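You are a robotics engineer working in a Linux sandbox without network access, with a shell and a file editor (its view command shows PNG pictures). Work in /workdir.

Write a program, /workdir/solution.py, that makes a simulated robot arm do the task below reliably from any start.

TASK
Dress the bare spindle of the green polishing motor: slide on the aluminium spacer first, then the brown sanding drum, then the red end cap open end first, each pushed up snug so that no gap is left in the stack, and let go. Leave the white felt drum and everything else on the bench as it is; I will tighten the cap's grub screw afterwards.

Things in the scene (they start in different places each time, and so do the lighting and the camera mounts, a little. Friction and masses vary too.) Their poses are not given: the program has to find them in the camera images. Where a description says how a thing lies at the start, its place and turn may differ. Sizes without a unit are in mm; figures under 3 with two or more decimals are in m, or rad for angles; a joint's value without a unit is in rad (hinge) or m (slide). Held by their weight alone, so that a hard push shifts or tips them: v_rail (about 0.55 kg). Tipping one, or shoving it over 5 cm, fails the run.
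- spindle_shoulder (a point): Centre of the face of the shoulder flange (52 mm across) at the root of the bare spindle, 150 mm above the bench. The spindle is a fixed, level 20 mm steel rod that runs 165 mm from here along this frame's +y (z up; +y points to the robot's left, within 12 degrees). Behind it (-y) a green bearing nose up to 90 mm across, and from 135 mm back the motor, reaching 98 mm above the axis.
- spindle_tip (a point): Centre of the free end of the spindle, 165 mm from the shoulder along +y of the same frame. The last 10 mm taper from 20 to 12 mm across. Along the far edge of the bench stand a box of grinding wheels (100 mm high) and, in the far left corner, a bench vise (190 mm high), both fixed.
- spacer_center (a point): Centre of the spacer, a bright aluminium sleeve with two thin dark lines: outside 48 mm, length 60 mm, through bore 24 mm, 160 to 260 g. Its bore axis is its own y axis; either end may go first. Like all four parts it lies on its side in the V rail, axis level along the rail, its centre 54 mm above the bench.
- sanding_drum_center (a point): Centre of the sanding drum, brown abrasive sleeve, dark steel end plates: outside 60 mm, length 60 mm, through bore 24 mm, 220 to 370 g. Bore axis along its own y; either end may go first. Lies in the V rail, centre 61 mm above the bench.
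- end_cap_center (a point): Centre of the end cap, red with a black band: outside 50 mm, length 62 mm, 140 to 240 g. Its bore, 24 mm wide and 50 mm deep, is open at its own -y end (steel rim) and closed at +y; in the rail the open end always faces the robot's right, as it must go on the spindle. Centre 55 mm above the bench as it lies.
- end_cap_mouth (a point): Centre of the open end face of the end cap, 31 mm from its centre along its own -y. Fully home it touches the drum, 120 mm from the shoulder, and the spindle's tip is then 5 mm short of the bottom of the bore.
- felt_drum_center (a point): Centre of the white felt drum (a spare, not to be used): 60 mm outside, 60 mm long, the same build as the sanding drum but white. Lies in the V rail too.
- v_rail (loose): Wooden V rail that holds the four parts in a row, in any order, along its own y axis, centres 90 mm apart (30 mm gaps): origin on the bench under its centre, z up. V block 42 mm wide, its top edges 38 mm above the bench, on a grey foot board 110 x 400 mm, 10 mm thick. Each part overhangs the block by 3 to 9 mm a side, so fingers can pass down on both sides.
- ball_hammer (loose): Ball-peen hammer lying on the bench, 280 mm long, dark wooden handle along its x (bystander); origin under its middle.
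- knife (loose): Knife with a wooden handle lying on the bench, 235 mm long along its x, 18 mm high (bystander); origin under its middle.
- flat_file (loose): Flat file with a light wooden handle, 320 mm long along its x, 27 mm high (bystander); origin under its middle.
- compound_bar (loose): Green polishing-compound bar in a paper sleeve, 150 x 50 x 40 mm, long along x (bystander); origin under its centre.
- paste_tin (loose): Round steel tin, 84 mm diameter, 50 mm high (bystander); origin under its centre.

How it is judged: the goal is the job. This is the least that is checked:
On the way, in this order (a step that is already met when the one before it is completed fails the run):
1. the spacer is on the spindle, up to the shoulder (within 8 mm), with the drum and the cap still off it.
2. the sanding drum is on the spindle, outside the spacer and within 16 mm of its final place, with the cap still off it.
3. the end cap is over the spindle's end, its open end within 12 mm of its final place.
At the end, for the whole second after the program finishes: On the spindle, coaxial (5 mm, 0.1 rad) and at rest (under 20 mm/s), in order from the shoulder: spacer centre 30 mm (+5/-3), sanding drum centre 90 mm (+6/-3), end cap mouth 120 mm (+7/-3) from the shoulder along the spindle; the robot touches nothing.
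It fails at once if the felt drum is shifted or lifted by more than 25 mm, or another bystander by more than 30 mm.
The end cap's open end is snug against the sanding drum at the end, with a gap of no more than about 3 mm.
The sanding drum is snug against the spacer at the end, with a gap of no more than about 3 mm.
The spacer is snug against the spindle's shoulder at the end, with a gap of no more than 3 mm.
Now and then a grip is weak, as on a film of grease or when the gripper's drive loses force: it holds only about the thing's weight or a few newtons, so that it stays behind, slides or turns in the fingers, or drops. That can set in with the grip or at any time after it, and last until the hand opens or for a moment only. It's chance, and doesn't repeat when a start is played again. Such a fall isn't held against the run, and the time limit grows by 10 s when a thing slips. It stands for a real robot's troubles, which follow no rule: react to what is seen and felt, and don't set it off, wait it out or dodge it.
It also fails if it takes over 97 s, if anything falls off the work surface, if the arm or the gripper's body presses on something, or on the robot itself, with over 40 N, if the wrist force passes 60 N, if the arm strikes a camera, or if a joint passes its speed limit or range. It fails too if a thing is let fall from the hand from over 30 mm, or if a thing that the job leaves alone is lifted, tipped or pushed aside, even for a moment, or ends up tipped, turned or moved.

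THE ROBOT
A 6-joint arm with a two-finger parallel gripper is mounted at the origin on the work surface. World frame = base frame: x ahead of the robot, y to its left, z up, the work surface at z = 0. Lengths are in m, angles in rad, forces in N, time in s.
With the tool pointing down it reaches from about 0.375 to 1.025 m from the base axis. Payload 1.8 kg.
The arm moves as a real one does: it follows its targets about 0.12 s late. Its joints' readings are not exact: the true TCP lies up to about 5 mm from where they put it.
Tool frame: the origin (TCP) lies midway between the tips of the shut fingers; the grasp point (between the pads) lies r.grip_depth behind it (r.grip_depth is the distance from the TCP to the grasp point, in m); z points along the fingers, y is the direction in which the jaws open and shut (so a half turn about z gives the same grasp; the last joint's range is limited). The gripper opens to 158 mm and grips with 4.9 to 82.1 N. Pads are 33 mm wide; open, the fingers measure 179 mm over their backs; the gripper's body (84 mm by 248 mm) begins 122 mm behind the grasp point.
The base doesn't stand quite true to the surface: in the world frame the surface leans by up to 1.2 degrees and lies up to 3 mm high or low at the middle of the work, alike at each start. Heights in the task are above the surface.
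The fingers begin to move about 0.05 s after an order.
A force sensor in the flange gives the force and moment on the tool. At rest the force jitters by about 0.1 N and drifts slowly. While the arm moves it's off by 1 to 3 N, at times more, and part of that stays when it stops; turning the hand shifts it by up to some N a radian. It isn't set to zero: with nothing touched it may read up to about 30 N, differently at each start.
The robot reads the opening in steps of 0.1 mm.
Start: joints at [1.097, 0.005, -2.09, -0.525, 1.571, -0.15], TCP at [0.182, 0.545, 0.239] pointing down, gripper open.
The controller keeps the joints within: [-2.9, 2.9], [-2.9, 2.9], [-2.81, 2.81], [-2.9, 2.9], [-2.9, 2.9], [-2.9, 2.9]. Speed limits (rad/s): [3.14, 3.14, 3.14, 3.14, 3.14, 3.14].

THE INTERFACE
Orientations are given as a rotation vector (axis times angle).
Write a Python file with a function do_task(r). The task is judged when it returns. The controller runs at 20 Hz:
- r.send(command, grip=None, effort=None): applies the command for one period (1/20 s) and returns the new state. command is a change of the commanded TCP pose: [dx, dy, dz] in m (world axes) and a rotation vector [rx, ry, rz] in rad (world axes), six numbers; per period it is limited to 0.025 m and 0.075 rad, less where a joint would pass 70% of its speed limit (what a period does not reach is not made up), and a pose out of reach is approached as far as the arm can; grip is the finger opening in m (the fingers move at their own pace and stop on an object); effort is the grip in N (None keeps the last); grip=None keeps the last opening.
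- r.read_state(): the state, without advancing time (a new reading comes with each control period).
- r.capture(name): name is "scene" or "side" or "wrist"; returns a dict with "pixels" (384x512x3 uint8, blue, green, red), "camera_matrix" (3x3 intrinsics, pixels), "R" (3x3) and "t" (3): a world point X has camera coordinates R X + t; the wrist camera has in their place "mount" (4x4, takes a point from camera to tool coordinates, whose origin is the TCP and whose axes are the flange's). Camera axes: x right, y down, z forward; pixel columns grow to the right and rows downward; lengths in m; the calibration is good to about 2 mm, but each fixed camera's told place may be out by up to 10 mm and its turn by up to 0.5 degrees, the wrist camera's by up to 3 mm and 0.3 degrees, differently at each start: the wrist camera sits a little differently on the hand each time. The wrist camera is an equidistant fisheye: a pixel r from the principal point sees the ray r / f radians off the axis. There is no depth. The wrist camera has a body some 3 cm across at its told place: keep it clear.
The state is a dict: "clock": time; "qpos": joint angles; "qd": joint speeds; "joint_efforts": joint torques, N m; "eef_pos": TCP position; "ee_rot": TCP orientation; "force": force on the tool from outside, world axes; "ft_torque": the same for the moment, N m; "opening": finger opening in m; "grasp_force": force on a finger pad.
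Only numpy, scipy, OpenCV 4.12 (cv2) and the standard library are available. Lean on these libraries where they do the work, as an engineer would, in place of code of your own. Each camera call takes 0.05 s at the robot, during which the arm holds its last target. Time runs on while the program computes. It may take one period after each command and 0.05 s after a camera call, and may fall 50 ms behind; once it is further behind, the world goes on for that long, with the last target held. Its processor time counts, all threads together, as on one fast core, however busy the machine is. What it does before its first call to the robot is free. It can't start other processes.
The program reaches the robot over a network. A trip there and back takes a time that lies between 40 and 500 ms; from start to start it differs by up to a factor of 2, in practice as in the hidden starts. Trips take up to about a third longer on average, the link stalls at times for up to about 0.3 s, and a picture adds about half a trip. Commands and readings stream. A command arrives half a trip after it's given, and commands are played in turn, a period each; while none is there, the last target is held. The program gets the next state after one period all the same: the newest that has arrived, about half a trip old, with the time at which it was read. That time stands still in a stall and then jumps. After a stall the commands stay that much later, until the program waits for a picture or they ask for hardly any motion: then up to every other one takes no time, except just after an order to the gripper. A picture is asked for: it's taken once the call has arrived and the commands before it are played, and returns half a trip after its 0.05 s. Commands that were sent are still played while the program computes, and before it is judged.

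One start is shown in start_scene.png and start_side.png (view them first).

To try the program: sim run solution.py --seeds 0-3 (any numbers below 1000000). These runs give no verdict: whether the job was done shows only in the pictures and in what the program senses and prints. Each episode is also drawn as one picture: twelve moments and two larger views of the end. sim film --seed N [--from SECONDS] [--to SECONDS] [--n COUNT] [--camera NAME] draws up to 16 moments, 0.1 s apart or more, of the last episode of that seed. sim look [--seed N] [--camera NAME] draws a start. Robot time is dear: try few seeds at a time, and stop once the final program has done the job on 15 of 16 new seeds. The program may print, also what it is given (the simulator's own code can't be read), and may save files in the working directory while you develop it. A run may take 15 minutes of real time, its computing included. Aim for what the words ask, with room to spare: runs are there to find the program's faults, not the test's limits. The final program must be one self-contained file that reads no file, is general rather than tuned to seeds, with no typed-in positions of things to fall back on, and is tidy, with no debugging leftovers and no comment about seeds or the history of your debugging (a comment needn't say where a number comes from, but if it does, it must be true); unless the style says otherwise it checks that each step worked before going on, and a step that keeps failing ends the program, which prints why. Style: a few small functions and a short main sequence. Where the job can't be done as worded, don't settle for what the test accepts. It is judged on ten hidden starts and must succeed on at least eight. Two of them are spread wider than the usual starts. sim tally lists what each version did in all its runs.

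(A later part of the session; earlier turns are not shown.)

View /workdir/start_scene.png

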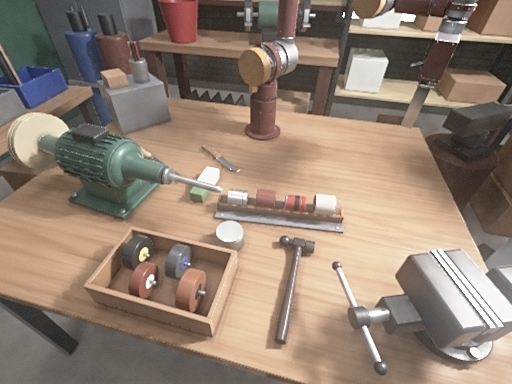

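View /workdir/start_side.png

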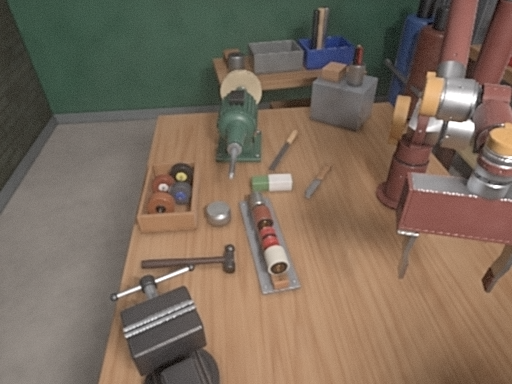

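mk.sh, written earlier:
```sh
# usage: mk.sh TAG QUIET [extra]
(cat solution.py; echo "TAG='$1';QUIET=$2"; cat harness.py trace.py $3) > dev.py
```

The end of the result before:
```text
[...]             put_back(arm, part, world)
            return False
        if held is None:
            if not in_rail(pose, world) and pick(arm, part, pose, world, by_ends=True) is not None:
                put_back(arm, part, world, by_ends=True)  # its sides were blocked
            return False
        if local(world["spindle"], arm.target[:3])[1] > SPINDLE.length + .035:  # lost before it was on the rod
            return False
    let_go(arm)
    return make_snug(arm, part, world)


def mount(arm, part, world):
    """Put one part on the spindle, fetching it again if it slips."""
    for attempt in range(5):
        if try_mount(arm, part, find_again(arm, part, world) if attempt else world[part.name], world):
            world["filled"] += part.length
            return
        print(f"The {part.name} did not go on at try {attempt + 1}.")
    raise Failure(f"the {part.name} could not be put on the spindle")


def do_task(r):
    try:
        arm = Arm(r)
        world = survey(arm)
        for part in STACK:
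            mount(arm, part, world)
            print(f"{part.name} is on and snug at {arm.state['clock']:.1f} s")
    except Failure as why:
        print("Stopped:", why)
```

```bash
cd /workdir && cat -n solution.py | sed -n 1,380p
```

```bash
cd /workdir && cat -n solution.py | sed -n 381,800p
```

```bash
cd /workdir && sim tally; cat mk.sh; cat trace.py; ls
```

```text
     1	"""Dress the polishing spindle: spacer, sanding drum and end cap, each pushed up snug.
     2	
     3	Things are found by fitting cylinder models to the pictures; the parts are slid on under force
     4	guidance. A pose is [x, y, z, yaw, pitch, roll]; with no turn its axis (own y) is world +y.
     5	"""
     6	from collections import namedtuple
     7	from itertools import permutations, product
     8	
     9	import cv2
    10	import numpy as np
    11	from scipy.ndimage import gaussian_filter1d
    12	from scipy.spatial.transform import Rotation
    13	
    14	
    15	class Failure(Exception):
    16	    """A step that did not work, even when tried again."""
    17	
    18	
    19	# ---------------------------------------------------------------- models and poses
    20	
    21	# Along a shape's axis: sides (y0, r0, y1, r1) are outlines, rims (y, r, face) are circular edges,
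    22	# with face -1 or 1 at an end, lines (y, r) are thin dark rings, paint is (y0, y1, r, colour), and
    23	# mouths (y, r, face) are bore openings. `rest` is the height of the axis above the bench at the start.
    24	Shape = namedtuple("Shape", "name radius length rest sides rims lines paint mouths", defaults=[()])
    25	
    26	
    27	def sleeve(name, radius, length, rest, paint, ends, bands=(), lines=(), mouths=()):
    28	    return Shape(name, radius, length, rest, [(ends[0], radius, ends[1], radius)],
    29	                 [(ends[0], radius, -1), (ends[1], radius, 1)] + [(y, radius, 0) for y in bands],
    30	                 [(y, radius) for y in lines], [(a, b, radius, colour) for a, b, colour in paint],
    31	                 [(y, .012, np.sign(y)) for y in mouths])
    32	
    33	
    34	SPACER = sleeve("spacer", .024, .060, .054, [(-.027, .027, "pale")], (-.03, .03), lines=(-.018, .018))
    35	DRUM = sleeve("sanding drum", .030, .060, .061, [(-.026, .026, "brown")], (-.0286, .0286), mouths=(-.03, .03))
    36	CAP = sleeve("end cap", .025, .062, .055, [(-.026, -.004, "red"), (0, .01, "dark"), (.014, .03, "red")],
    37	             (-.0305, .031), bands=(-.028, -.002, .0123), lines=(.021,))
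    38	SPINDLE = Shape("spindle", .010, .165, .150,
    39	                [(.015, .01, .085, .01), (.085, .01, .155, .01), (.155, .01, .165, .006),
    40	                 (-.008, .026, 0, .026), (-.045, .029, -.02, .027)],
    41	                [(0, .026, 1), (-.008, .026, 0), (.165, .006, 1)], [],
    42	                [(.015, .16, .01, "pale"), (-.007, -.001, .026, "pale"), (-.017, -.012, .015, "dark"),
    43	                 (-.035, -.021, .027, "green")])
    44	ROD_END = SPINDLE._replace(sides=[(.125, .01, .155, .01), (.155, .01, .165, .006)], rims=[(.165, .006, 1)],
    45	                           paint=[(.125, .16, .01, "pale")])
    46	STACK = (SPACER, DRUM, CAP)
    47	# The marks seen on either side of each part's joint when it is closed:
    48	# (distance from the joint, radius, Lab channel, 1 for a step or 2 for a dark line, sign).
    49	JOINT_MARKS = {SPACER.name: ((-.0085, .028, 0, 1, 1), (.012, .024, 0, 2, 1)),
    50	               DRUM.name: ((-.012, .024, 0, 2, 1), (.0014, .030, 1, 1, 1)),
    51	               CAP.name: ((-.0014, .030, 1, 1, -1), (.0043, .025, 1, 1, 1))}
    52	RAIL_SLOTS = (-.135, -.045, .045, .135)
    53	BORE_PLAY = .002
    54	GAP_AIM, GAP_LIMIT = .0015, .003
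    55	WORK_AREA, WORK_AREA_REACH = np.array([.65, .05, 0, 0, 0, 0]), .4  # the square of bench that is searched
    56	BENCH_PLANE = np.array([.005, .0137, -.005])  # the base's fixed lean on the bench: z = a x + b y + c
    57	
    58	
    59	def unit(v):
    60	    return v / np.linalg.norm(v, axis=-1, keepdims=True)
    61	
    62	
    63	def axis_of(pose):
    64	    yaw, pitch = pose[..., 3], pose[..., 4]
    65	    return np.stack([-np.sin(yaw) * np.cos(pitch), np.cos(yaw) * np.cos(pitch), np.sin(pitch)], -1)
    66	
    67	
    68	def turn_of(pose):
    69	    return Rotation.from_euler("ZYX", pose[[3, 5, 4]])
    70	
    71	
    72	def shifted(pose, x=0., y=0., z=0.):
    73	    """The pose moved along its own axes."""
    74	    return np.r_[pose[:3] + turn_of(pose).apply([x, y, z]), pose[3:]]
    75	
    76	
    77	def local(pose, points):
    78	    """World points in the frame of a pose."""
    79	    return turn_of(pose).inv().apply(points - pose[:3])
    80	
    81	
    82	def level(pose, height):
    83	    """The pose laid parallel to the bench, at a height above it."""
    84	    x, y, _, yaw = pose[:4]
    85	    return np.array([x, y, height + BENCH_PLANE @ [x, y, 1], yaw, BENCH_PLANE @ [-np.sin(yaw), np.cos(yaw), 0], 0])
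    86	
    87	
    88	# ---------------------------------------------------------------- model fitting
    89	
    90	def colour_maps(image):
    91	    """How well each pixel matches each named colour, 0 to 1."""
    92	    hue, sat, val = cv2.split(cv2.cvtColor(cv2.GaussianBlur(image, (0, 0), 1.), cv2.COLOR_BGR2HSV))
    93	    hue = (hue + 90) % 360 - 90
    94	
    95	    def ramp(x, zero, one):
    96	        return np.clip((x - zero) / (one - zero), 0, 1)
    97	    return {"red": ramp(hue, -25, -15) * ramp(hue, 9, 5) * ramp(sat, .2, .32) * ramp(val, .2, .3),
    98	            "brown": ramp(hue, 5, 9) * ramp(hue, 20, 16) * ramp(sat, .16, .26) * ramp(val, .15, .25),
    99	            "green": ramp(hue, 80, 110) * ramp(hue, 215, 195) * ramp(sat, .05, .13),
   100	            "pale": ramp(sat, .24, .14) * ramp(val, .15, .3),
   101	            "dark": ramp(val, .55, .4) * ramp(sat, .45, .3)}
   102	
   103	
   104	class View:
   105	    """One picture, evenly exposed, with its camera placed in the world."""
   106	
   107	    def __init__(self, shot, tool=None):
   108	        self.K, self.fisheye = shot["camera_matrix"], "mount" in shot
   109	        if self.fisheye:
   110	            camera = tool @ shot["mount"]
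   111	            self.R, self.eye = camera[:3, :3].T, camera[:3, 3]
   112	        else:
   113	            self.R, self.eye = shot["R"], -shot["R"].T @ shot["t"]
   114	        gain = .66 / np.median(shot["pixels"][100:280:4, 100:400:4].max(-1))
   115	        image = np.minimum(shot["pixels"] * np.float32(gain), 1)
   116	        self.colours, self.filtered = colour_maps(image), {}
   117	        self.lab = cv2.cvtColor(image, cv2.COLOR_BGR2Lab) * np.float32([1, 3, 3])
   118	
   119	    def project(self, points):
   120	        c = (points - self.eye) @ self.R.T
   121	        off_axis = np.hypot(c[..., 0], c[..., 1]) + 1e-9
   122	        scale = np.arctan2(off_axis, c[..., 2]) / off_axis if self.fisheye else 1 / c[..., 2]
   123	        return (c[..., :2] * (scale * self.K[0, 0])[..., None] + self.K[:2, 2]).astype(np.float32)
   124	
   125	    def sample(self, image, points):
   126	        """Values of an image at an (n, m, 3) array of world points; zero outside the picture."""
   127	        uv = self.project(points)
   128	        return np.concatenate([cv2.remap(image, uv[i:i + 30000], None, cv2.INTER_LINEAR)
   129	                               for i in range(0, len(uv), 30000)])
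   130	
   131	    def derivatives(self, blur):
   132	        """Colour gradients (x and y, stacked) and a map of thin dark lines, at one scale."""
   133	        if blur not in self.filtered:
   134	            lab = cv2.GaussianBlur(self.lab, (0, 0), blur)
   135	            gradients = [cv2.Scharr(lab, -1, dx, 1 - dx, scale=blur / 32) for dx in (1, 0)]
   136	            grooves = cv2.morphologyEx(self.lab[..., 0], cv2.MORPH_BLACKHAT, np.ones((5, 5), np.uint8))
   137	            self.filtered[blur] = *gradients, cv2.GaussianBlur(grooves, (0, 0), blur) * blur
   138	        return self.filtered[blur]
   139	
   140	
   141	def outline(shape, poses, eye):
   142	    """What a camera at `eye` sees of many poses: outer edges, edges of an end in sight, dark lines and paint."""
   143	    centre, axis = poses[:, None, :3], axis_of(poses)[:, None]
   144	    along = np.sum((eye - centre) * axis, -1, keepdims=True)
   145	    across = eye - centre - along * axis
   146	    distance = np.linalg.norm(across, axis=-1, keepdims=True)
   147	    front, side = across / distance, np.cross(axis, across / distance)
   148	
   149	    def span(a, b, n):
   150	        return a + (b - a) * ((np.arange(n) + .5) / n)[None, :, None]
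   151	
   152	    def limb(r):
   153	        return np.arccos(np.minimum(r / distance, 1))
   154	
   155	    def ring(y, r, angle):
   156	        cos, sin = np.cos(angle), np.sin(angle)
   157	        return centre + y * axis + r * (cos * front + sin * side), cos * side - sin * front
   158	
   159	    edges, faces = [], []
   160	    for y0, r0, y1, r1 in shape.sides:
   161	        n = int(np.clip((y1 - y0) / .004, 3, 14))
   162	        for sign in (-1, 1):
   163	            points = ring(span(y0, y1, n), span(r0, r1, n), sign * limb(r0))[0]
   164	            edges.append((points, np.gradient(points, axis=1)))
   165	    edges += [ring(y, r, span(-1, 1, 12 if r > .01 else 4) * limb(r)) for y, r, _ in shape.rims]
   166	    for circles, arc in ((shape.rims, 1.2), (shape.mouths, np.pi)):
   167	        for y, r, face in circles:
   168	            in_sight = np.clip((face * (along - y) / distance - .05) / .08, 0, 1)[..., 0]
   169	            if in_sight.any():
   170	                faces.append((*ring(y, r, np.pi + span(-arc, arc, 10 if r > .01 else 3)), in_sight))
   171	    lines = [ring(y, r, span(-.9, .9, 12) * limb(r))[0] for y, r in shape.lines]
   172	    paint = [(np.hstack([ring(span(y0, y1, 4), r, k * limb(r))[0] for k in (-.6, 0, .6)]), colour)
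   173	             for y0, y1, r, colour in shape.paint]
   174	    return edges, faces, lines, paint
   175	
   176	
   177	def evidence(shape, poses, view, blur):
   178	    """Edge, dark line and colour support for each pose, each 0 to 1."""
   179	    edges, faces, lines, paint = outline(shape, poses, view.eye)
   180	    gx, gy, grooves = view.derivatives(blur)
   181	
   182	    def contrast(points, tangents):
   183	        t = unit(view.project(points + 1e-3 * unit(tangents)) - view.project(points) + 1e-6)
   184	        step = np.linalg.norm(view.sample(gx, points) * t[..., 1:] - view.sample(gy, points) * t[..., :1], axis=-1)
   185	        return step / (step + 6)
   186	    outer = contrast(*map(np.hstack, zip(*edges)))
   187	    extra = sum(np.sum(in_sight * (contrast(points, tangents) - .25), 1) for points, tangents, in_sight in faces)
   188	    depths = [view.sample(grooves, points) for points in lines] or [np.zeros((len(poses), 1))]
   189	    line = np.prod([np.mean(d / (d + 8), 1) for d in depths], 0) ** (1 / len(depths))
   190	    return (outer.mean(1) + extra / outer.shape[1], line,
   191	            np.mean([view.sample(view.colours[colour], points).mean(1) for points, colour in paint], 0))
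   192	
   193	
   194	def score(shape, poses, views, blur=.8):
   195	    return np.mean([np.dot([1, .9, .4], evidence(shape, np.atleast_2d(poses), view, blur)) for view in views], 0)
   196	
   197	
   198	def grid(centre, **ranges):
   199	    """Poses round a centre; each keyword gives a coordinate's (reach, step)."""
   200	    axes = []
   201	    for middle, name in zip(centre, ("x", "y", "z", "yaw", "pitch", "roll")):
   202	        reach, step = ranges.get(name, (0, 1))
   203	        axes.append(middle + step * np.arange(-round(reach / step), round(reach / step) + 1))
   204	    return np.stack(np.meshgrid(*axes), -1).reshape(-1, 6)
   205	
   206	
   207	def best_of(merit, trials):
   208	    return trials[np.argmax(merit(trials))]
   209	
   210	
   211	def refine(merit, start, rounds=6, x=0., y=0., z=0., yaw=0., pitch=0.):
   212	    """Cross-entropy search for the best `merit` near `start`, over the coordinates that are given a spread."""
   213	    rng = np.random.default_rng(0)
   214	    mean, cov = start, np.diag(np.square([x, y, z, yaw, pitch, 0]))
   215	    for _ in range(rounds):
   216	        trials = rng.multivariate_normal(mean, cov, 128, method="eigh", check_valid="ignore")
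   217	        elite = trials[np.argsort(merit(trials))[-16:]]
   218	        cov = .85 * (elite - mean).T @ (elite - mean) / len(elite) + .15 * cov
   219	        mean = elite.mean(0)
   220	    return mean
   221	
   222	
   223	def polish(shape, views, pose, **spread):
   224	    """Fit a shape to the pictures from a close guess, first blurred and then sharp."""
   225	    pose = refine(lambda p: score(shape, p, views, 2.), pose, 4, **spread)
   226	    return refine(lambda p: score(shape, p, views), pose, **{k: v / 2 for k, v in spread.items()})
   227	
   228	
   229	def slide_fit(shape, views, pose, reach):
   230	    """Best pose within `reach` along the shape's own axis."""
   231	    trials = pose + np.outer(np.arange(-reach, reach, .0003), np.r_[axis_of(pose), 0, 0, 0])
   232	    return best_of(lambda p: score(shape, p, views), trials)
   233	
   234	
   235	def locate(shape, views, guess, reach, turn, z=0.):
   236	    """Best pose within `reach` and `turn` of a guess; `z` is the doubt about its height."""
   237	    trials = grid(guess, x=(reach, .004), y=(reach, .004), yaw=(turn, .008 / shape.length))
   238	    pose = best_of(lambda p: score(shape, p, views[:1], 2.), trials)
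   239	    pose = polish(shape, views, pose, x=.002, y=.002, z=z, yaw=.003 / shape.length)
   240	    return polish(shape, views, slide_fit(shape, views, pose, .014), x=.001, y=.001, z=z / 2, yaw=.001 / shape.length)
   241	
   242	
   243	def marked(view, poses, offsets, colour, blur):
   244	    """Colour match, blurred over `blur` m, at points in the frames of many level poses; a column for each point."""
   245	    x, y, z = np.transpose(offsets)
   246	    cos, sin = np.cos(poses[:, 3:4]), np.sin(poses[:, 3:4])
   247	    points = poses[:, None, :3] + np.stack([x * cos - y * sin, x * sin + y * cos, z + 0 * cos], -1)
   248	    pixels = blur * view.K[0, 0] / np.linalg.norm(poses[:, :3].mean(0) - view.eye)
   249	    return view.sample(cv2.GaussianBlur(view.colours[colour], (0, 0), pixels), points)
   250	
   251	
   252	# ---------------------------------------------------------------- finding things
   253	
   254	def spindle_merit(view, poses):
   255	    """Rough match for the spindle: a thin steel rod that leaves a narrow green nose."""
   256	    def at(colour, xs, ys):
   257	        return marked(view, poses, [(x, y, 0) for x in xs for y in ys], colour, .004).mean(1)
   258	    rod = (.03, .07, .11, .15)
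   259	    return (at("pale", [0], rod) - at("pale", [-.035, .035], rod) - .3 * at("pale", [0], [.19])
   260	            + 1.5 * at("green", [-.015, .015], [-.03, -.06, -.1]) - at("green", [0], [0, .02, .05])
   261	            - .5 * at("green", [-.055, .055], [-.03]))
   262	
   263	
   264	def rail_merit(view, poses):
   265	    """Rough match for the rail: a red, a brown and two pale parts in a row over a grey board."""
   266	    red, brown, pale = (marked(view, poses, [(0, y, .057) for y in RAIL_SLOTS], colour, .008)
   267	                        for colour in ("red", "brown", "pale"))
   268	    rows = [1.5 * red[:, a] + brown[:, b] + pale[:, c] + pale[:, d] for a, b, c, d in permutations(range(4)) if c < d]
   269	    board = marked(view, poses, [(.043, y, .01) for y in (-.18, -.06, .06, .18)], "pale", .005)
   270	    return np.max(rows, 0) + board.sum(1) / 2
   271	
   272	
   273	def spot(merit, view, centre, height, reach, turn):
   274	    """Rough level pose that suits `merit` best, within `reach` and `turn` of a centre."""
   275	    trials = grid(level(centre, height), x=(reach, .012), y=(reach, .016), yaw=(turn, .09))
   276	    best = best_of(lambda p: merit(view, p), trials)
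   277	    return level(refine(lambda p: merit(view, p), best, x=.006, y=.008, yaw=.05), height)
   278	
   279	
   280	def read_rail(view, rough):
   281	    """Poses of the rail and of the three wanted parts, by name, from a wrist picture of the whole rail."""
   282	    poses = {}
   283	    for part, colour in ((CAP, "red"), (DRUM, "brown")):
   284	        match = marked(view, rough[None], [(0, y, part.rest) for y in RAIL_SLOTS], colour, .01)
   285	        poses[part.name] = locate(part, [view], level(shifted(rough, y=RAIL_SLOTS[match.argmax()]), part.rest), .028, .13)
   286	    a, b = sorted(poses.values(), key=lambda pose: local(rough, pose[:3])[1])
   287	    line = np.r_[a[:3], np.arctan2(a[0] - b[0], b[1] - a[1]), 0, 0]
   288	    rail = level(shifted(line, y=local(line, rough[:3])[1]), 0)
   289	    poses[SPACER.name] = slide_fit(SPACER, [view], level(rail, SPACER.rest), .24)
   290	    return {"rail": rail, **{part.name: level(np.r_[poses[part.name][:3], rail[3]], part.rest) for part in STACK}}
   291	
   292	
   293	def recognised(shape, pose, view, least_colour=.55):
   294	    """Whether the picture really shows the shape at this pose."""
   295	    edge, line, colour = np.ravel(evidence(shape, pose[None], view, .8))
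   296	    if shape is SPACER:  # it mirrors what is round it, so its lines count for more than its colour
   297	        return edge > .28 and line > .27 and colour > .4
   298	    return edge > .28 and colour > least_colour
   299	
   300	
   301	def spot_part(part, view, hand):
   302	    """Where a wrist picture, taken with the hand open, shows the part lying loose, or None."""
   303	    spots = grid(level(np.r_[hand[:3], 0], part.radius + .012), x=(.3, .005), y=(.3, .005))
   304	    eye, seen = local(hand, view.eye), local(hand, spots[:, :3])
   305	    x, y, _ = (eye + (seen - eye) * eye[2] / (eye[2] - seen[:, 2:])).T  # where the sight lines pass the fingers
   306	    clear = (y < -.035) | ((np.abs(x) < .06) & (y < .055))
   307	    spots = spots[clear & (marked(view, spots, [(0, 0, 0)], part.paint[0][3], .01)[:, 0] > .4)]
   308	    if not len(spots):
   309	        return None
   310	    yaws = np.arange(-np.pi / 2, np.pi * (1.5 if part is CAP else .5), .2)
   311	    merits = np.array([np.prod(np.add(evidence(part, spots + [0, 0, 0, yaw, 0, 0], view, 1.5), .05), 0) for yaw in yaws])
   312	    spots[:, 3], merits, fits = yaws[merits.argmax(0)], merits.max(0), []
   313	    for _ in range(4):
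   314	        best = spots[np.argmax(merits)]
   315	        merits[np.linalg.norm(spots[:, :2] - best[:2], axis=1) < .03] = 0
   316	        fits.append(polish(part, [view], best, x=.003, y=.003, z=.012, yaw=.1))
   317	    fits = [pose for pose in fits if recognised(part, pose, view, .75) and abs(pose[2] - .04) < .06]
   318	    return best_of(lambda p: score(part, p, [view]), np.array(fits)) if fits else None
   319	
   320	
   321	def resting_pose(part, views, rough, world):
   322	    """Exact pose of a loose part, first seen at `rough` in the first view, from several views."""
   323	    ray, fits = rough[:3] - views[0].eye, []
   324	    turns = (0, np.pi / 2) if part is DRUM else (0,)  # the drum's outline is square
   325	    for height, turn in product(part.radius + np.arange(0, .055, .01), turns):
   326	        point = rough[:3] + ray * (level(rough, height)[2] - rough[2]) / ray[2]
   327	        fits.append((height, polish(part, views, level(np.r_[point, rough[3] + turn], height), x=.002, y=.002, yaw=.05)))
   328	    height, pose = max(fits, key=lambda fit: score(part, fit[1], views[1:])[0])
   329	    if part is not CAP:  # either end may go first
   330	        pose[3] = (pose[3] + 1) % np.pi - 1
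   331	    pose[3] = usable_yaw(pose[3], pose[:3])
   332	    return level(pose, part.rest if in_rail(pose, world) else height)
   333	
   334	
   335	def in_rail(pose, world):
   336	    x, y, z = local(world["rail"], pose[:3])
   337	    return abs(x) < .008 and abs(y) < .18 and z < .075 and abs(np.sin(pose[3] - world["rail"][3])) < .1
   338	
   339	
   340	def joint_gap(view, part, joint):
   341	    """Width of a small gap in front of a part on the spindle, from the marks on both sides of it."""
   342	    offsets, angles, found = np.arange(-.0045, .0045, .0001), np.linspace(-.5, .5, 15)[:, None], []
   343	    for y, r, channel, order, sign in JOINT_MARKS[part.name]:
   344	        strip = np.stack(np.broadcast_arrays(r * np.sin(angles), y + offsets, r * np.cos(angles) - BORE_PLAY), -1)
   345	        profile = view.sample(view.lab, joint[:3] + strip @ turn_of(joint).as_matrix().T).mean(0)[:, channel]
   346	        found.append(offsets[np.argmax(sign * gaussian_filter1d(profile, 7, order=order, mode="nearest"))])
   347	    return found[1] - found[0]
   348	
   349	
   350	def jaw_offset(view, opening):
   351	    """How far to the side the middle between the fingertips appears, in a view placed in the tool frame."""
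   352	    shift, spread = (a.reshape(-1, 1) for a in np.meshgrid(np.arange(-.007, .007, .0002), np.arange(-.001, .003, .0004)))
   353	    contrast = 0
   354	    for sign in (-1, 1):
   355	        x, y = np.broadcast_arrays(np.linspace(-.012, .008, 20), shift + sign * (opening / 2 + spread))
   356	        step = view.sample(view.derivatives(.8)[0], np.stack([x, y, 0 * x], -1)).mean(1)
   357	        contrast += np.sqrt(np.linalg.norm(step, axis=-1))
   358	    return shift[np.argmax(contrast), 0]
   359	
   360	
   361	# ---------------------------------------------------------------- the arm
   362	
   363	PERIOD = .05
   364	TRAVEL_HEIGHT, CARRY_HEIGHT, UNDER_ROD = .22, .17, .095
   365	GRIP_FORCE = 45.
   366	TOOL_IN_HAND = Rotation.from_matrix([[0, -1, 0], [-1, 0, 0], [0, 0, -1]])
   367	
   368	
   369	class Arm:
   370	    """Moves the hand by poses of its grasp point; its y axis is that of a held part, with the camera toward -y."""
   371	
   372	    def __init__(self, r):
   373	        self.r, self.state = r, r.read_state()
   374	        self.target = np.r_[self.pose()[:4], 0, 0]
   375	        self.camera_error = np.array([0, jaw_offset(View(r.capture("wrist"), np.eye(4)), self.state["opening"]), 0])
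   376	
   377	    def pose(self):
   378	        tool = Rotation.from_rotvec(self.state["ee_rot"])
   379	        yaw, roll, pitch = (tool * TOOL_IN_HAND.inv()).as_euler("ZYX")
   380	        position = self.state["eef_pos"] - tool.apply([0, 0, self.r.grip_depth])
```

```text
   381	        return np.r_[position, usable_yaw(yaw, position), pitch, roll]
   382	
   383	    def step(self, target, **grip):
   384	        old, new = (shifted(pose, z=-self.r.grip_depth) for pose in (self.target, target))
   385	        turn = (turn_of(new) * turn_of(old).inv()).as_rotvec()
   386	        self.target, self.state = target, self.r.send(np.r_[new[:3] - old[:3], turn], **grip)
   387	
   388	    def move(self, *goals, speed=.5, stop=lambda: False, **grip):
   389	        """Pass smoothly by each goal and end at the last. False if `stop` ended the move."""
   390	        start, legs, begin, end = self.target, [], 0., 0.
   391	        for leg in np.diff([start, *goals], axis=0):
   392	            length, angle = np.linalg.norm(leg[:3]), np.linalg.norm(leg[3:])
   393	            if length + angle > 1e-6:
   394	                duration = max(1.5 * length / speed, np.sqrt(length / .3), 1.1 * angle, PERIOD)
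   395	                begin = max(begin, end - .3 * duration)
   396	                legs.append((leg, begin, duration))
   397	                begin, end = begin + .7 * duration, begin + duration
   398	        for t in np.arange(PERIOD, end + PERIOD, PERIOD):
   399	            done = [(leg, np.clip((t - begin) / duration, 0, 1)) for leg, begin, duration in legs]
   400	            self.step(start + sum(leg * u * u * (3 - 2 * u) for leg, u in done), **grip)
   401	            if stop():
   402	                return False
   403	        return True
   404	
   405	    def feel_down(self, goal):
   406	        """Sink slowly to a pose below. False if something is met on the way."""
   407	        self.settle()
   408	        free = self.state["force"]
   409	        for pose in np.linspace(self.target, goal, int((self.target[2] - goal[2]) / (.016 * PERIOD)) + 2):
   410	            if np.linalg.norm(self.state["force"] - free) > 5:
   411	                self.step(self.pose() + [0, 0, .001, 0, 0, 0])
   412	                break
   413	            self.step(pose)
   414	        return self.target[2] < goal[2] + .005
   415	
   416	    def wait(self, reading, tolerance, least, **grip):
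   417	        """Hold still until a reading has stayed the same for 0.1 s, after at least `least` s."""
   418	        start, trail = self.state["clock"], []
   419	        for _ in range(40):
   420	            self.step(self.target, **grip)
   421	            now = self.state["clock"]
   422	            trail.append((now, reading()))
   423	            earlier = [value for clock, value in trail if clock < now - .09]
   424	            if now > start + least and earlier and np.abs(trail[-1][1] - earlier[-1]).max() < tolerance:
   425	                return
   426	
   427	    def settle(self):
   428	        self.wait(lambda: self.state["eef_pos"], .0003, .24)
   429	
   430	    def grip(self, opening):
   431	        self.wait(lambda: self.state["opening"], .0004, .44, grip=opening, effort=GRIP_FORCE)
   432	
   433	    def holds(self, part, by_ends=False):
   434	        return abs(self.state["opening"] - width(part, by_ends)) < .005
   435	
   436	    def look(self):
   437	        self.settle()
   438	        shot = self.r.capture("wrist")
   439	        self.state = self.r.read_state()
   440	        tool = np.eye(4)
   441	        tool[:3, :3] = Rotation.from_rotvec(self.state["ee_rot"]).as_matrix()
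   442	        tool[:3, 3] = self.state["eef_pos"] - tool[:3, :3] @ self.camera_error
   443	        return View(shot, tool)
   444	
   445	    def look_from(self, pose):
   446	        """Look from a pose in the open, or the nearest in reach, and drop any offset between target and arm."""
   447	        radius = np.hypot(*pose[:2])
   448	        self.move(np.r_[pose[:2] * np.clip(radius, .4, .9) / radius, pose[2:]])
   449	        view = self.look()
   450	        offset = self.pose() - self.target
   451	        self.target = self.target + offset * (1 if np.linalg.norm(offset) > .005 else .5)  # a small one is partly friction
   452	        return view
   453	
   454	
   455	def usable_yaw(yaw, position, limit=np.pi):
   456	    """The same heading, counted within the turn that the last joint allows at this position."""
   457	    middle = np.arctan2(position[1], position[0]) - .085 / np.hypot(*position[:2]) + np.pi / 2
   458	    return middle + np.clip((yaw - middle + np.pi) % (2 * np.pi) - np.pi, -limit, limit)
   459	
   460	
   461	def width(part, by_ends=False):
   462	    return part.length if by_ends else 2 * part.radius
   463	
   464	
   465	def at_height(pose, z):
   466	    return np.r_[pose[:2], z, pose[3:]]
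   467	
   468	
   469	def carried(hand, held):
   470	    """World poses of a part for one or many poses `held` in the hand."""
   471	    held = np.asarray(held)
   472	    return np.concatenate([hand[:3] + turn_of(hand).apply(held[..., :3]), hand[3:] + held[..., 3:]], -1)
   473	
   474	
   475	def hand_for(pose, held):
   476	    """The hand pose that puts a held part at `pose`."""
   477	    return shifted(np.r_[pose[:4], pose[4] - held[4], 0], *-held[:3])
   478	
   479	
   480	def clearance(hands, world):
   481	    """Least distance from the held part, fingers, gripper body and camera to the motor and its spindle."""
   482	    ys = np.arange(-.4, SPINDLE.length, .01)
   483	    radii = np.select([ys < -.135, ys < -.015, ys < world["filled"]], [.1, .045, .03], SPINDLE.radius)
   484	    balls = world["spindle"][:3] + np.outer(ys, axis_of(world["spindle"]))
   485	    centres = np.array([local(hand, balls) for hand in hands])
   486	    boxes = [((0, 0, 0), (.03, .031, .03)), ((0, 0, .06), (.054, .02, .07)),
   487	             ((0, 0, .222), (.124, .042, .1)), ((0, -.07, .216), (.03, .02, .02))]
   488	    return min(np.min(np.linalg.norm(np.maximum(np.abs(centres - middle) - half, 0), axis=-1) - radii)
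   489	               for middle, half in boxes)
   490	
   491	
   492	def backed_off(hand, spindle):
   493	    """The hand moved along the spindle's direction, if need be, until it is well beyond the tip."""
   494	    short = max(SPINDLE.length + .06 - local(spindle, hand[:3])[1], 0)
   495	    return hand + np.r_[short * axis_of(spindle), 0, 0, 0]
   496	
   497	
   498	def plan_grasp(part, pose, world, by_ends):
   499	    """Hand poses from a grip on the part out into the open, leaning clear of the spindle if need be, or None."""
   500	    height, routes = pose[2] - level(pose, 0)[2], []
   501	    leans = product((0, -.25, .25, -.45, .45, -.65, .65), (0, -.12, .12))
   502	    for (pitch, roll), depth, lift in product(sorted(leans, key=np.linalg.norm), (.006, 0), (CARRY_HEIGHT, UNDER_ROD)):
   503	        below = .0115 * np.cos(pitch) + .0165 * abs(np.sin(pitch)) + .045 * abs(roll)  # the fingers' lowest corner
   504	        if in_rail(pose, world) and (lift == UNDER_ROD or depth and (pitch or roll)):
   505	            continue
   506	        hand = pose + [0, 0, -min(depth, height - below - .007), 0, pitch, roll]
   507	        hand[3] = usable_yaw(pose[3] + by_ends * np.pi / 2, pose[:3], 2.75)
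   508	        out = backed_off(at_height(hand, lift), world["spindle"])
   509	        route = [hand, at_height(hand, lift), out, at_height(out, CARRY_HEIGHT)]
   510	        routes.append((clearance(np.linspace(route[:-1], route[1:], 6).reshape(-1, 6), world), route))
   511	        if routes[-1][0] > .008:
   512	            break
   513	    room, route = max(routes, key=lambda option: option[0])
   514	    return route if room > .002 else None
   515	
   516	
   517	# ---------------------------------------------------------------- the steps
   518	
   519	def home_in(arm, merit, scene, height, turn, vantage):
   520	    """Spot a thing with the scene camera, then centre the wrist camera on it. Returns its rough pose and that view."""
   521	    pose = spot(merit, scene, WORK_AREA, height, WORK_AREA_REACH, turn)
   522	    for _ in range(3):
   523	        view = arm.look_from(shifted(pose, *vantage))
   524	        earlier, pose = pose, spot(merit, view, pose, height, .11, .27)
   525	        if np.linalg.norm(pose[:2] - earlier[:2]) < .035:
   526	            break
   527	    return pose, view
   528	
   529	
   530	def survey(arm):
   531	    """Find the rail, the parts and the spindle. `filled` is the length of spindle already dressed."""
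   532	    scene = View(arm.r.capture("scene"))
   533	    rail, view = home_in(arm, rail_merit, scene, 0, 1.3, (0, .05, .26))
   534	    world = read_rail(view, rail)
   535	    for part in STACK:
   536	        if not recognised(part, world[part.name], view):
   537	            raise Failure(f"the {part.name} is not to be seen in the rail")
   538	    spindle, view = home_in(arm, spindle_merit, scene, SPINDLE.rest, .36, (-.05, .13, .1))
   539	    views = [arm.look_from(shifted(spindle, .05, .145, .075)), view]
   540	    spindle = locate(SPINDLE, views, spindle, .028, .12, z=.003)
   541	    if not recognised(SPINDLE, spindle, views[0]):
   542	        raise Failure("the spindle is not to be seen")
   543	    return {**world, "spindle": level(spindle, SPINDLE.rest), "filled": 0.}
   544	
   545	
   546	def close_on(arm, part, pose, hand, by_ends):
   547	    """With the fingers round the part, centre on it and grip. Returns its pose in the hand, or None."""
   548	    view = arm.look()
   549	    seen = polish(part, [view], pose, x=.002, y=.002, z=.003, yaw=.02)
   550	    if not recognised(part, seen, view):
   551	        return None
   552	    if abs(seen[2] - pose[2]) < .006:  # it rests at its known height, so the difference is the camera's
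   553	        arm.camera_error[2] -= seen[2] - pose[2]
   554	        seen[2] = pose[2]
   555	    error = (hand + seen - pose - arm.pose()) * [1, 1, 1, 1, 0, 0]
   556	    if np.linalg.norm(error[:2]) > .001 or abs(error[2]) > .003:
   557	        arm.move(arm.target + error)
   558	        arm.settle()
   559	    arm.grip(0)
   560	    hand = arm.pose()
   561	    return np.r_[0, local(hand, seen[:3])[1:], 0, seen[4] - hand[4], 0] if arm.holds(part, by_ends) else None
   562	
   563	
   564	def pick(arm, part, pose, world, by_ends=False):
   565	    """Grip the part and lift it into the open. Returns its pose in the hand, or None if it is not held."""
   566	    route = plan_grasp(part, pose, world, by_ends)
   567	    if route is None:
   568	        print(f"The spindle is in the way of the hand at the {part.name}.")
   569	        return None
   570	    hand, above, out, _ = route
   571	    approach = [at_height(out, TRAVEL_HEIGHT), out, above]
   572	    opening = width(part, by_ends) + (.026 if in_rail(pose, world) else .016)
   573	    if in_rail(pose, world):
   574	        arm.move(*approach, grip=opening)
   575	        arrived = arm.move(hand, speed=.25)
   576	    else:
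   577	        arm.move(*approach, at_height(hand, min(above[2], hand[2] + .095)), grip=opening)
   578	        arrived = arm.feel_down(hand)
   579	    held = close_on(arm, part, pose, hand, by_ends) if arrived else None
   580	    if held is None:
   581	        arm.grip(opening)
   582	    arm.move(*(route[1:] + (arm.target - hand) * [1, 1, 0, 1, 0, 0]))
   583	    return held if arm.holds(part, by_ends) else None
   584	
   585	
   586	def check_hold(arm, part, held, view):
   587	    """The part's pose in the hand as the picture shows it, or None if it is not to be seen there."""
   588	    hand = arm.pose()
   589	
   590	    def merit(poses, blur=.8):
   591	        return score(part, carried(hand, poses), [view], blur)
   592	    steady = refine(merit, held, y=.002)
   593	    sunk = refine(merit, steady, y=.002, z=.003)
   594	    turned = best_of(lambda p: merit(p, 2.), grid(held, y=(.024, .003), z=(.016, .004), pitch=(.75, .15)))
   595	    turned = refine(merit, turned, 10, y=.002, z=.003, pitch=.08)
   596	    if merit(turned) > merit(sunk) + .09:  # depth and pitch are hard to see, so they change only on clear evidence
   597	        held = turned
   598	    else:
   599	        held = sunk if abs(steady[1] - held[1]) > .0014 else steady
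   600	    return held if recognised(part, carried(hand, held), view) else None
   601	
   602	
   603	def push(arm, part, held, spindle, seat):
   604	    """Slide the held part along the spindle, yielding to side forces, until it is stopped, lost or past `seat`."""
   605	    frame, free, stalled = turn_of(spindle), arm.state["force"], []
   606	
   607	    def face(hand):
   608	        return local(spindle, carried(hand, held)[:3])[1] - part.length / 2
   609	    for _ in range(200):
   610	        force, goal, clock = frame.inv().apply(arm.state["force"] - free), face(arm.target), arm.state["clock"]
   611	        stalled = stalled + [face(arm.pose())] if force[1] > 6 else []
   612	        if len(stalled) > 5 and stalled[-5] - stalled[-1] < .0005 or goal < seat - .012 or not arm.holds(part):
   613	            break
   614	        speed = .02 if SPINDLE.length - .016 < goal < SPINDLE.length + .003 or goal < seat + .008 else .07
   615	        velocity = np.sign(force) * np.clip(np.abs(force) - 1.8, 0, 6) * .0008
   616	        velocity[1] = -speed * np.clip((9 - force[1]) / 6, -.3, 1)
   617	        arm.step(arm.target + np.r_[frame.apply(velocity) * PERIOD, 0, 0, 0])
   618	        while arm.state["clock"] == clock:
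   619	            arm.step(arm.target)
   620	
   621	
   622	def thread(arm, part, held, world):
   623	    """Carry the part to the spindle and slide it on. True once it is seen in the hand and well on the rod."""
   624	    spindle, rod = world["spindle"], None
   625	    entry = shifted(spindle, y=SPINDLE.length + part.length / 2 + .012)
   626	    arm.move(hand_for(entry, held), stop=lambda: not arm.holds(part))
   627	    for rise in (0, -.004, .004, -.008, .008, None):
   628	        view = arm.look()
   629	        held = check_hold(arm, part, held, view) if arm.holds(part) else None
   630	        if held is None:
   631	            return False
   632	        out = local(entry, carried(arm.pose(), held)[:3])[1]
   633	        if out < -.04 or rise is None:
   634	            return out < -.04
   635	        rod = polish(ROD_END, [view], spindle, x=.0015) if rod is None else rod
   636	        goal = hand_for(entry + np.r_[rod[:2] - spindle[:2], rise, 0, 0, 0], held)
   637	        if np.linalg.norm(goal - arm.target) > .001:
   638	            back = max(local(spindle, goal[:3])[1] - local(spindle, arm.target[:3])[1], 0)
   639	            arm.move(arm.target + np.r_[back * axis_of(spindle), 0, 0, 0], goal, speed=.1)
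   640	            arm.settle()
   641	        push(arm, part, held, spindle, world["filled"])
   642	
   643	
   644	def let_go(arm):
   645	    """Take the load off the arm, open the hand and rise clear."""
   646	    arm.move(np.r_[arm.pose()[:3], arm.target[3:]])
   647	    arm.settle()
   648	    arm.grip(max(arm.state["opening"], .06) + .022)
   649	    arm.move(at_height(arm.target, TRAVEL_HEIGHT) * [1, 1, 1, 1, 0, 0])
   650	
   651	
   652	def put_back(arm, part, world, by_ends=False):
   653	    """Lay the held part down in its place in the rail, so that it can be gripped afresh."""
   654	    route = plan_grasp(part, world[part.name], world, by_ends)
   655	    if route is None:
   656	        raise Failure(f"there is no room to lay the {part.name} back in the rail")
   657	    arm.move(backed_off(arm.target, world["spindle"]), speed=.08)
   658	    arm.move(*route[:0:-1], at_height(route[0], route[0][2] + .035), speed=.3)
   659	    arm.feel_down(route[0])
   660	    let_go(arm)
   661	
   662	
   663	def inspect(arm, part, world):
   664	    """From above: the part's pose on the spindle and its gap to what is before it, or None if it is not there."""
   665	    joint, view = shifted(world["spindle"], y=world["filled"]), arm.look()
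   666	    reach = (SPINDLE.length - world["filled"]) / 2
   667	    pose = slide_fit(part, [view], shifted(joint, y=reach + part.length / 4, z=-BORE_PLAY), reach)
   668	    pose = polish(part, [view], pose, x=.001, y=.001)
   669	    if not recognised(part, pose, view):
   670	        return None
   671	    gap = local(joint, pose[:3])[1] - part.length / 2
   672	    return pose, gap if gap > .0045 else joint_gap(view, part, joint)
   673	
   674	
   675	def make_snug(arm, part, world):
   676	    """Push the part home again until the picture shows no gap. False if it is not on the spindle."""
   677	    found = inspect(arm, part, world)
   678	    for _ in range(3):
   679	        if found is None or found[1] < GAP_AIM:
   680	            break
   681	        hand = shifted(found[0], y=.005)
   682	        arm.move(at_height(hand, TRAVEL_HEIGHT), hand, speed=.25)
   683	        arm.settle()
   684	        arm.grip(0)
   685	        push(arm, part, np.array([0, -.005, 0, 0, 0, 0]), world["spindle"], world["filled"])
   686	        let_go(arm)
   687	        found = inspect(arm, part, world)
   688	    if found is not None and found[1] > GAP_LIMIT:
   689	        raise Failure(f"the {part.name} will not go up snug: a gap of {found[1] * 1000:.1f} mm is left")
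   690	    return found is not None
   691	
   692	
   693	def find_again(arm, part, world):
   694	    """Look for a part that has left the hand, from several places if need be, and return how it lies."""
   695	    centre = np.r_[arm.target[:2], .28, 0, 0, 0]
   696	    arm.move(at_height(arm.target, centre[2]), grip=.158)
   697	    for x, y in ((0, .08), (-.12, 0), (.12, .15), (0, .28), (0, -.1)):
   698	        views = [arm.look_from(shifted(centre, x, y))]
   699	        pose = slide_fit(part, views, level(world["rail"], part.rest), .17)
   700	        if recognised(part, pose, views[0], .75):
   701	            return level(pose, part.rest)
   702	        rough = spot_part(part, views[0], arm.pose())
   703	        if rough is None:
   704	            continue
   705	        bearing = (rough[3] + np.pi / 4) % (np.pi / 2)
   706	        for angle in (bearing, bearing + np.pi / 2):  # slantwise, so that an end of the part shows
   707	            views.append(arm.look_from(np.r_[rough[:2] + [.16 * np.cos(angle), .16 * np.sin(angle) + .07], .24, 0, 0, 0]))
   708	        pose = resting_pose(part, views, rough, world)
   709	        if any(recognised(part, pose, view, .75) for view in views[1:]):
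   710	            return pose
   711	    raise Failure(f"the {part.name} slipped and cannot be found")
   712	
   713	
   714	def try_mount(arm, part, pose, world):
   715	    """One try at fetching the part and seating it. After a failed try the hand is empty."""
   716	    held = pick(arm, part, pose, world)
   717	    if held is None or not thread(arm, part, held, world):
   718	        arm.grip(0)
   719	        if arm.state["opening"] > .03:  # still in the fingers, but badly
   720	            put_back(arm, part, world)
   721	            return False
   722	        if held is None:
   723	            if not in_rail(pose, world) and pick(arm, part, pose, world, by_ends=True) is not None:
   724	                put_back(arm, part, world, by_ends=True)  # its sides were blocked
   725	            return False
   726	        if local(world["spindle"], arm.target[:3])[1] > SPINDLE.length + .035:  # lost before it was on the rod
   727	            return False
   728	    let_go(arm)
   729	    return make_snug(arm, part, world)
   730	
   731	
   732	def mount(arm, part, world):
   733	    """Put one part on the spindle, fetching it again if it slips."""
   734	    for attempt in range(5):
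   735	        if try_mount(arm, part, find_again(arm, part, world) if attempt else world[part.name], world):
   736	            world["filled"] += part.length
   737	            return
   738	        print(f"The {part.name} did not go on at try {attempt + 1}.")
   739	    raise Failure(f"the {part.name} could not be put on the spindle")
   740	
   741	
   742	def do_task(r):
   743	    try:
   744	        arm = Arm(r)
   745	        world = survey(arm)
   746	        for part in STACK:
   747	            mount(arm, part, world)
   748	            print(f"{part.name} is on and snug at {arm.state['clock']:.1f} s")
   749	    except Failure as why:
   750	        print("Stopped:", why)
```

```text
version 1, ex1.py: 1 runs, on seeds 1; peak wrist force 2 N, highest fall 0 mm, largest shift of a thing to be left alone 0 mm
version 2, ex2.py: 3 runs, on seeds 1-3; peak wrist force 4 N, highest fall 0 mm, largest shift of a thing to be left alone 0 mm
version 3, ex3.py: 1 runs, on seeds 2; peak wrist force 20 N, highest fall 0 mm, largest shift of a thing to be left alone 0 mm
version 4, ex3.py: 3 runs, on seeds 2-4; peak wrist force 25 N, highest fall 1 mm, largest shift of a thing to be left alone 1 mm
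version 5, dev.py: 2 runs, on seeds 25,30; peak wrist force 15 N, highest fall 0 mm, largest shift of a thing to be left alone 2 mm
version 6, dev.py: 5 runs, on seeds 10-14; peak wrist force 68 N, highest fall 96 mm, largest shift of a thing to be left alone 16 mm
version 7, dev.py: 4 runs, on seeds 10-13; peak wrist force 18 N, highest fall 85 mm, largest shift of a thing to be left alone 2 mm
version 8, dev.py: 8 runs, on seeds 14-21; peak wrist force 17 N, highest fall 1 mm, largest shift of a thing to be left alone 3 mm
version 9, dev.py: 8 runs, on seeds 105,137-138,149,168,173,178,184; peak wrist force 25 N, highest fall 1 mm, largest shift of a thing to be left alone 3 mm
version 10, dev.py: 6 runs, on seeds 10-13,19-20; peak wrist force 22 N, highest fall 95 mm, largest shift of a thing to be left alone 10 mm
version 11, dev.py: 4 runs, on seeds 11,13,15,17; peak wrist force 16 N, highest fall 101 mm, largest shift of a thing to be left alone 9 mm
The program as it stands hasn't run.
# usage: mk.sh TAG QUIET [extra]
(cat solution.py; echo "TAG='$1';QUIET=$2"; cat harness.py trace.py $3) > dev.py


def _wrap(name):
    f=globals()[name]
    def g(*a,**k):
        out=f(*a,**k)
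        nm=[x.name for x in a if isinstance(x,Shape)]
        t=_L.log[-1][3]['clock'] if _L.log else 0
        extra=''
        if name=='recognised': extra=np.ravel(evidence(a[0],a[1][None],a[2],.8)).round(2)
        if name=='check_hold': extra=('was',a[2][[1,2,4]],'cam',a[0].camera_error); 
        if name=='push':
            n=0; F=np.array([turn_of(a[3]).inv().apply(l[3]['force']-_L.log[_W[0]][3]['force']) for l in _L.log[_W[0]:]])
            extra=('maxF',np.abs(F).max(0).round(1),'part',local(a[3],carried(a[0].pose(),a[2])[:3]))
        if name=='plan_grasp' and out is None: print('no plan'); return out
        if name=='plan_grasp': extra=('lift',out[1][2],'clear',round(clearance(out,a[2]),3))
        NOTES.append((name,nm,t,len(_L.shots)-1,out,a[1] if name=='recognised' else None))
        o=out
        if name=='inspect' and out is not None: o=round(out[1]*1000,2)
        if name in ('check_hold','close_on') and out is not None: o=out[[1,2,4]]
        if name=='plan_grasp': o=out[0]
        if name=='survey': o={k:out[k] for k in ('rail','spindle')}
        if name in ('plan_grasp',) and QUIET and not np.any(abs(out[0][4:])>.05): return out
        if QUIET>1 and (name=='close_on' and out is not None or name=='check_hold' and out is not None and np.abs(out-a[2]).max()<.0025): return out
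        if not(name=='recognised' and (out or len(a)>3) and QUIET): print('%.1f'%t,name,*nm,o,extra)
        return out
    def h(*a,**k):
        if name=='push': _W[0]=len(_L.log)-1
        return g(*a,**k)
    globals()[name]=h
_W=[0]
for _n in 'survey recognised plan_grasp spot_part put_back close_on check_hold push inspect find_again'.split(): _wrap(_n)
arm0.py
d
dev.py
drops.py
dv.py
ex1.py
ex2.py
ex3.py
ex3m.py
harness.py
inj.py
inject.py
lk
m.png
m2.png
mk.sh
pics
solution.py
start_scene.png
start_side.png
t.py
t2.py
tcoarse.py
thold.py
trace.py
vis.py
```

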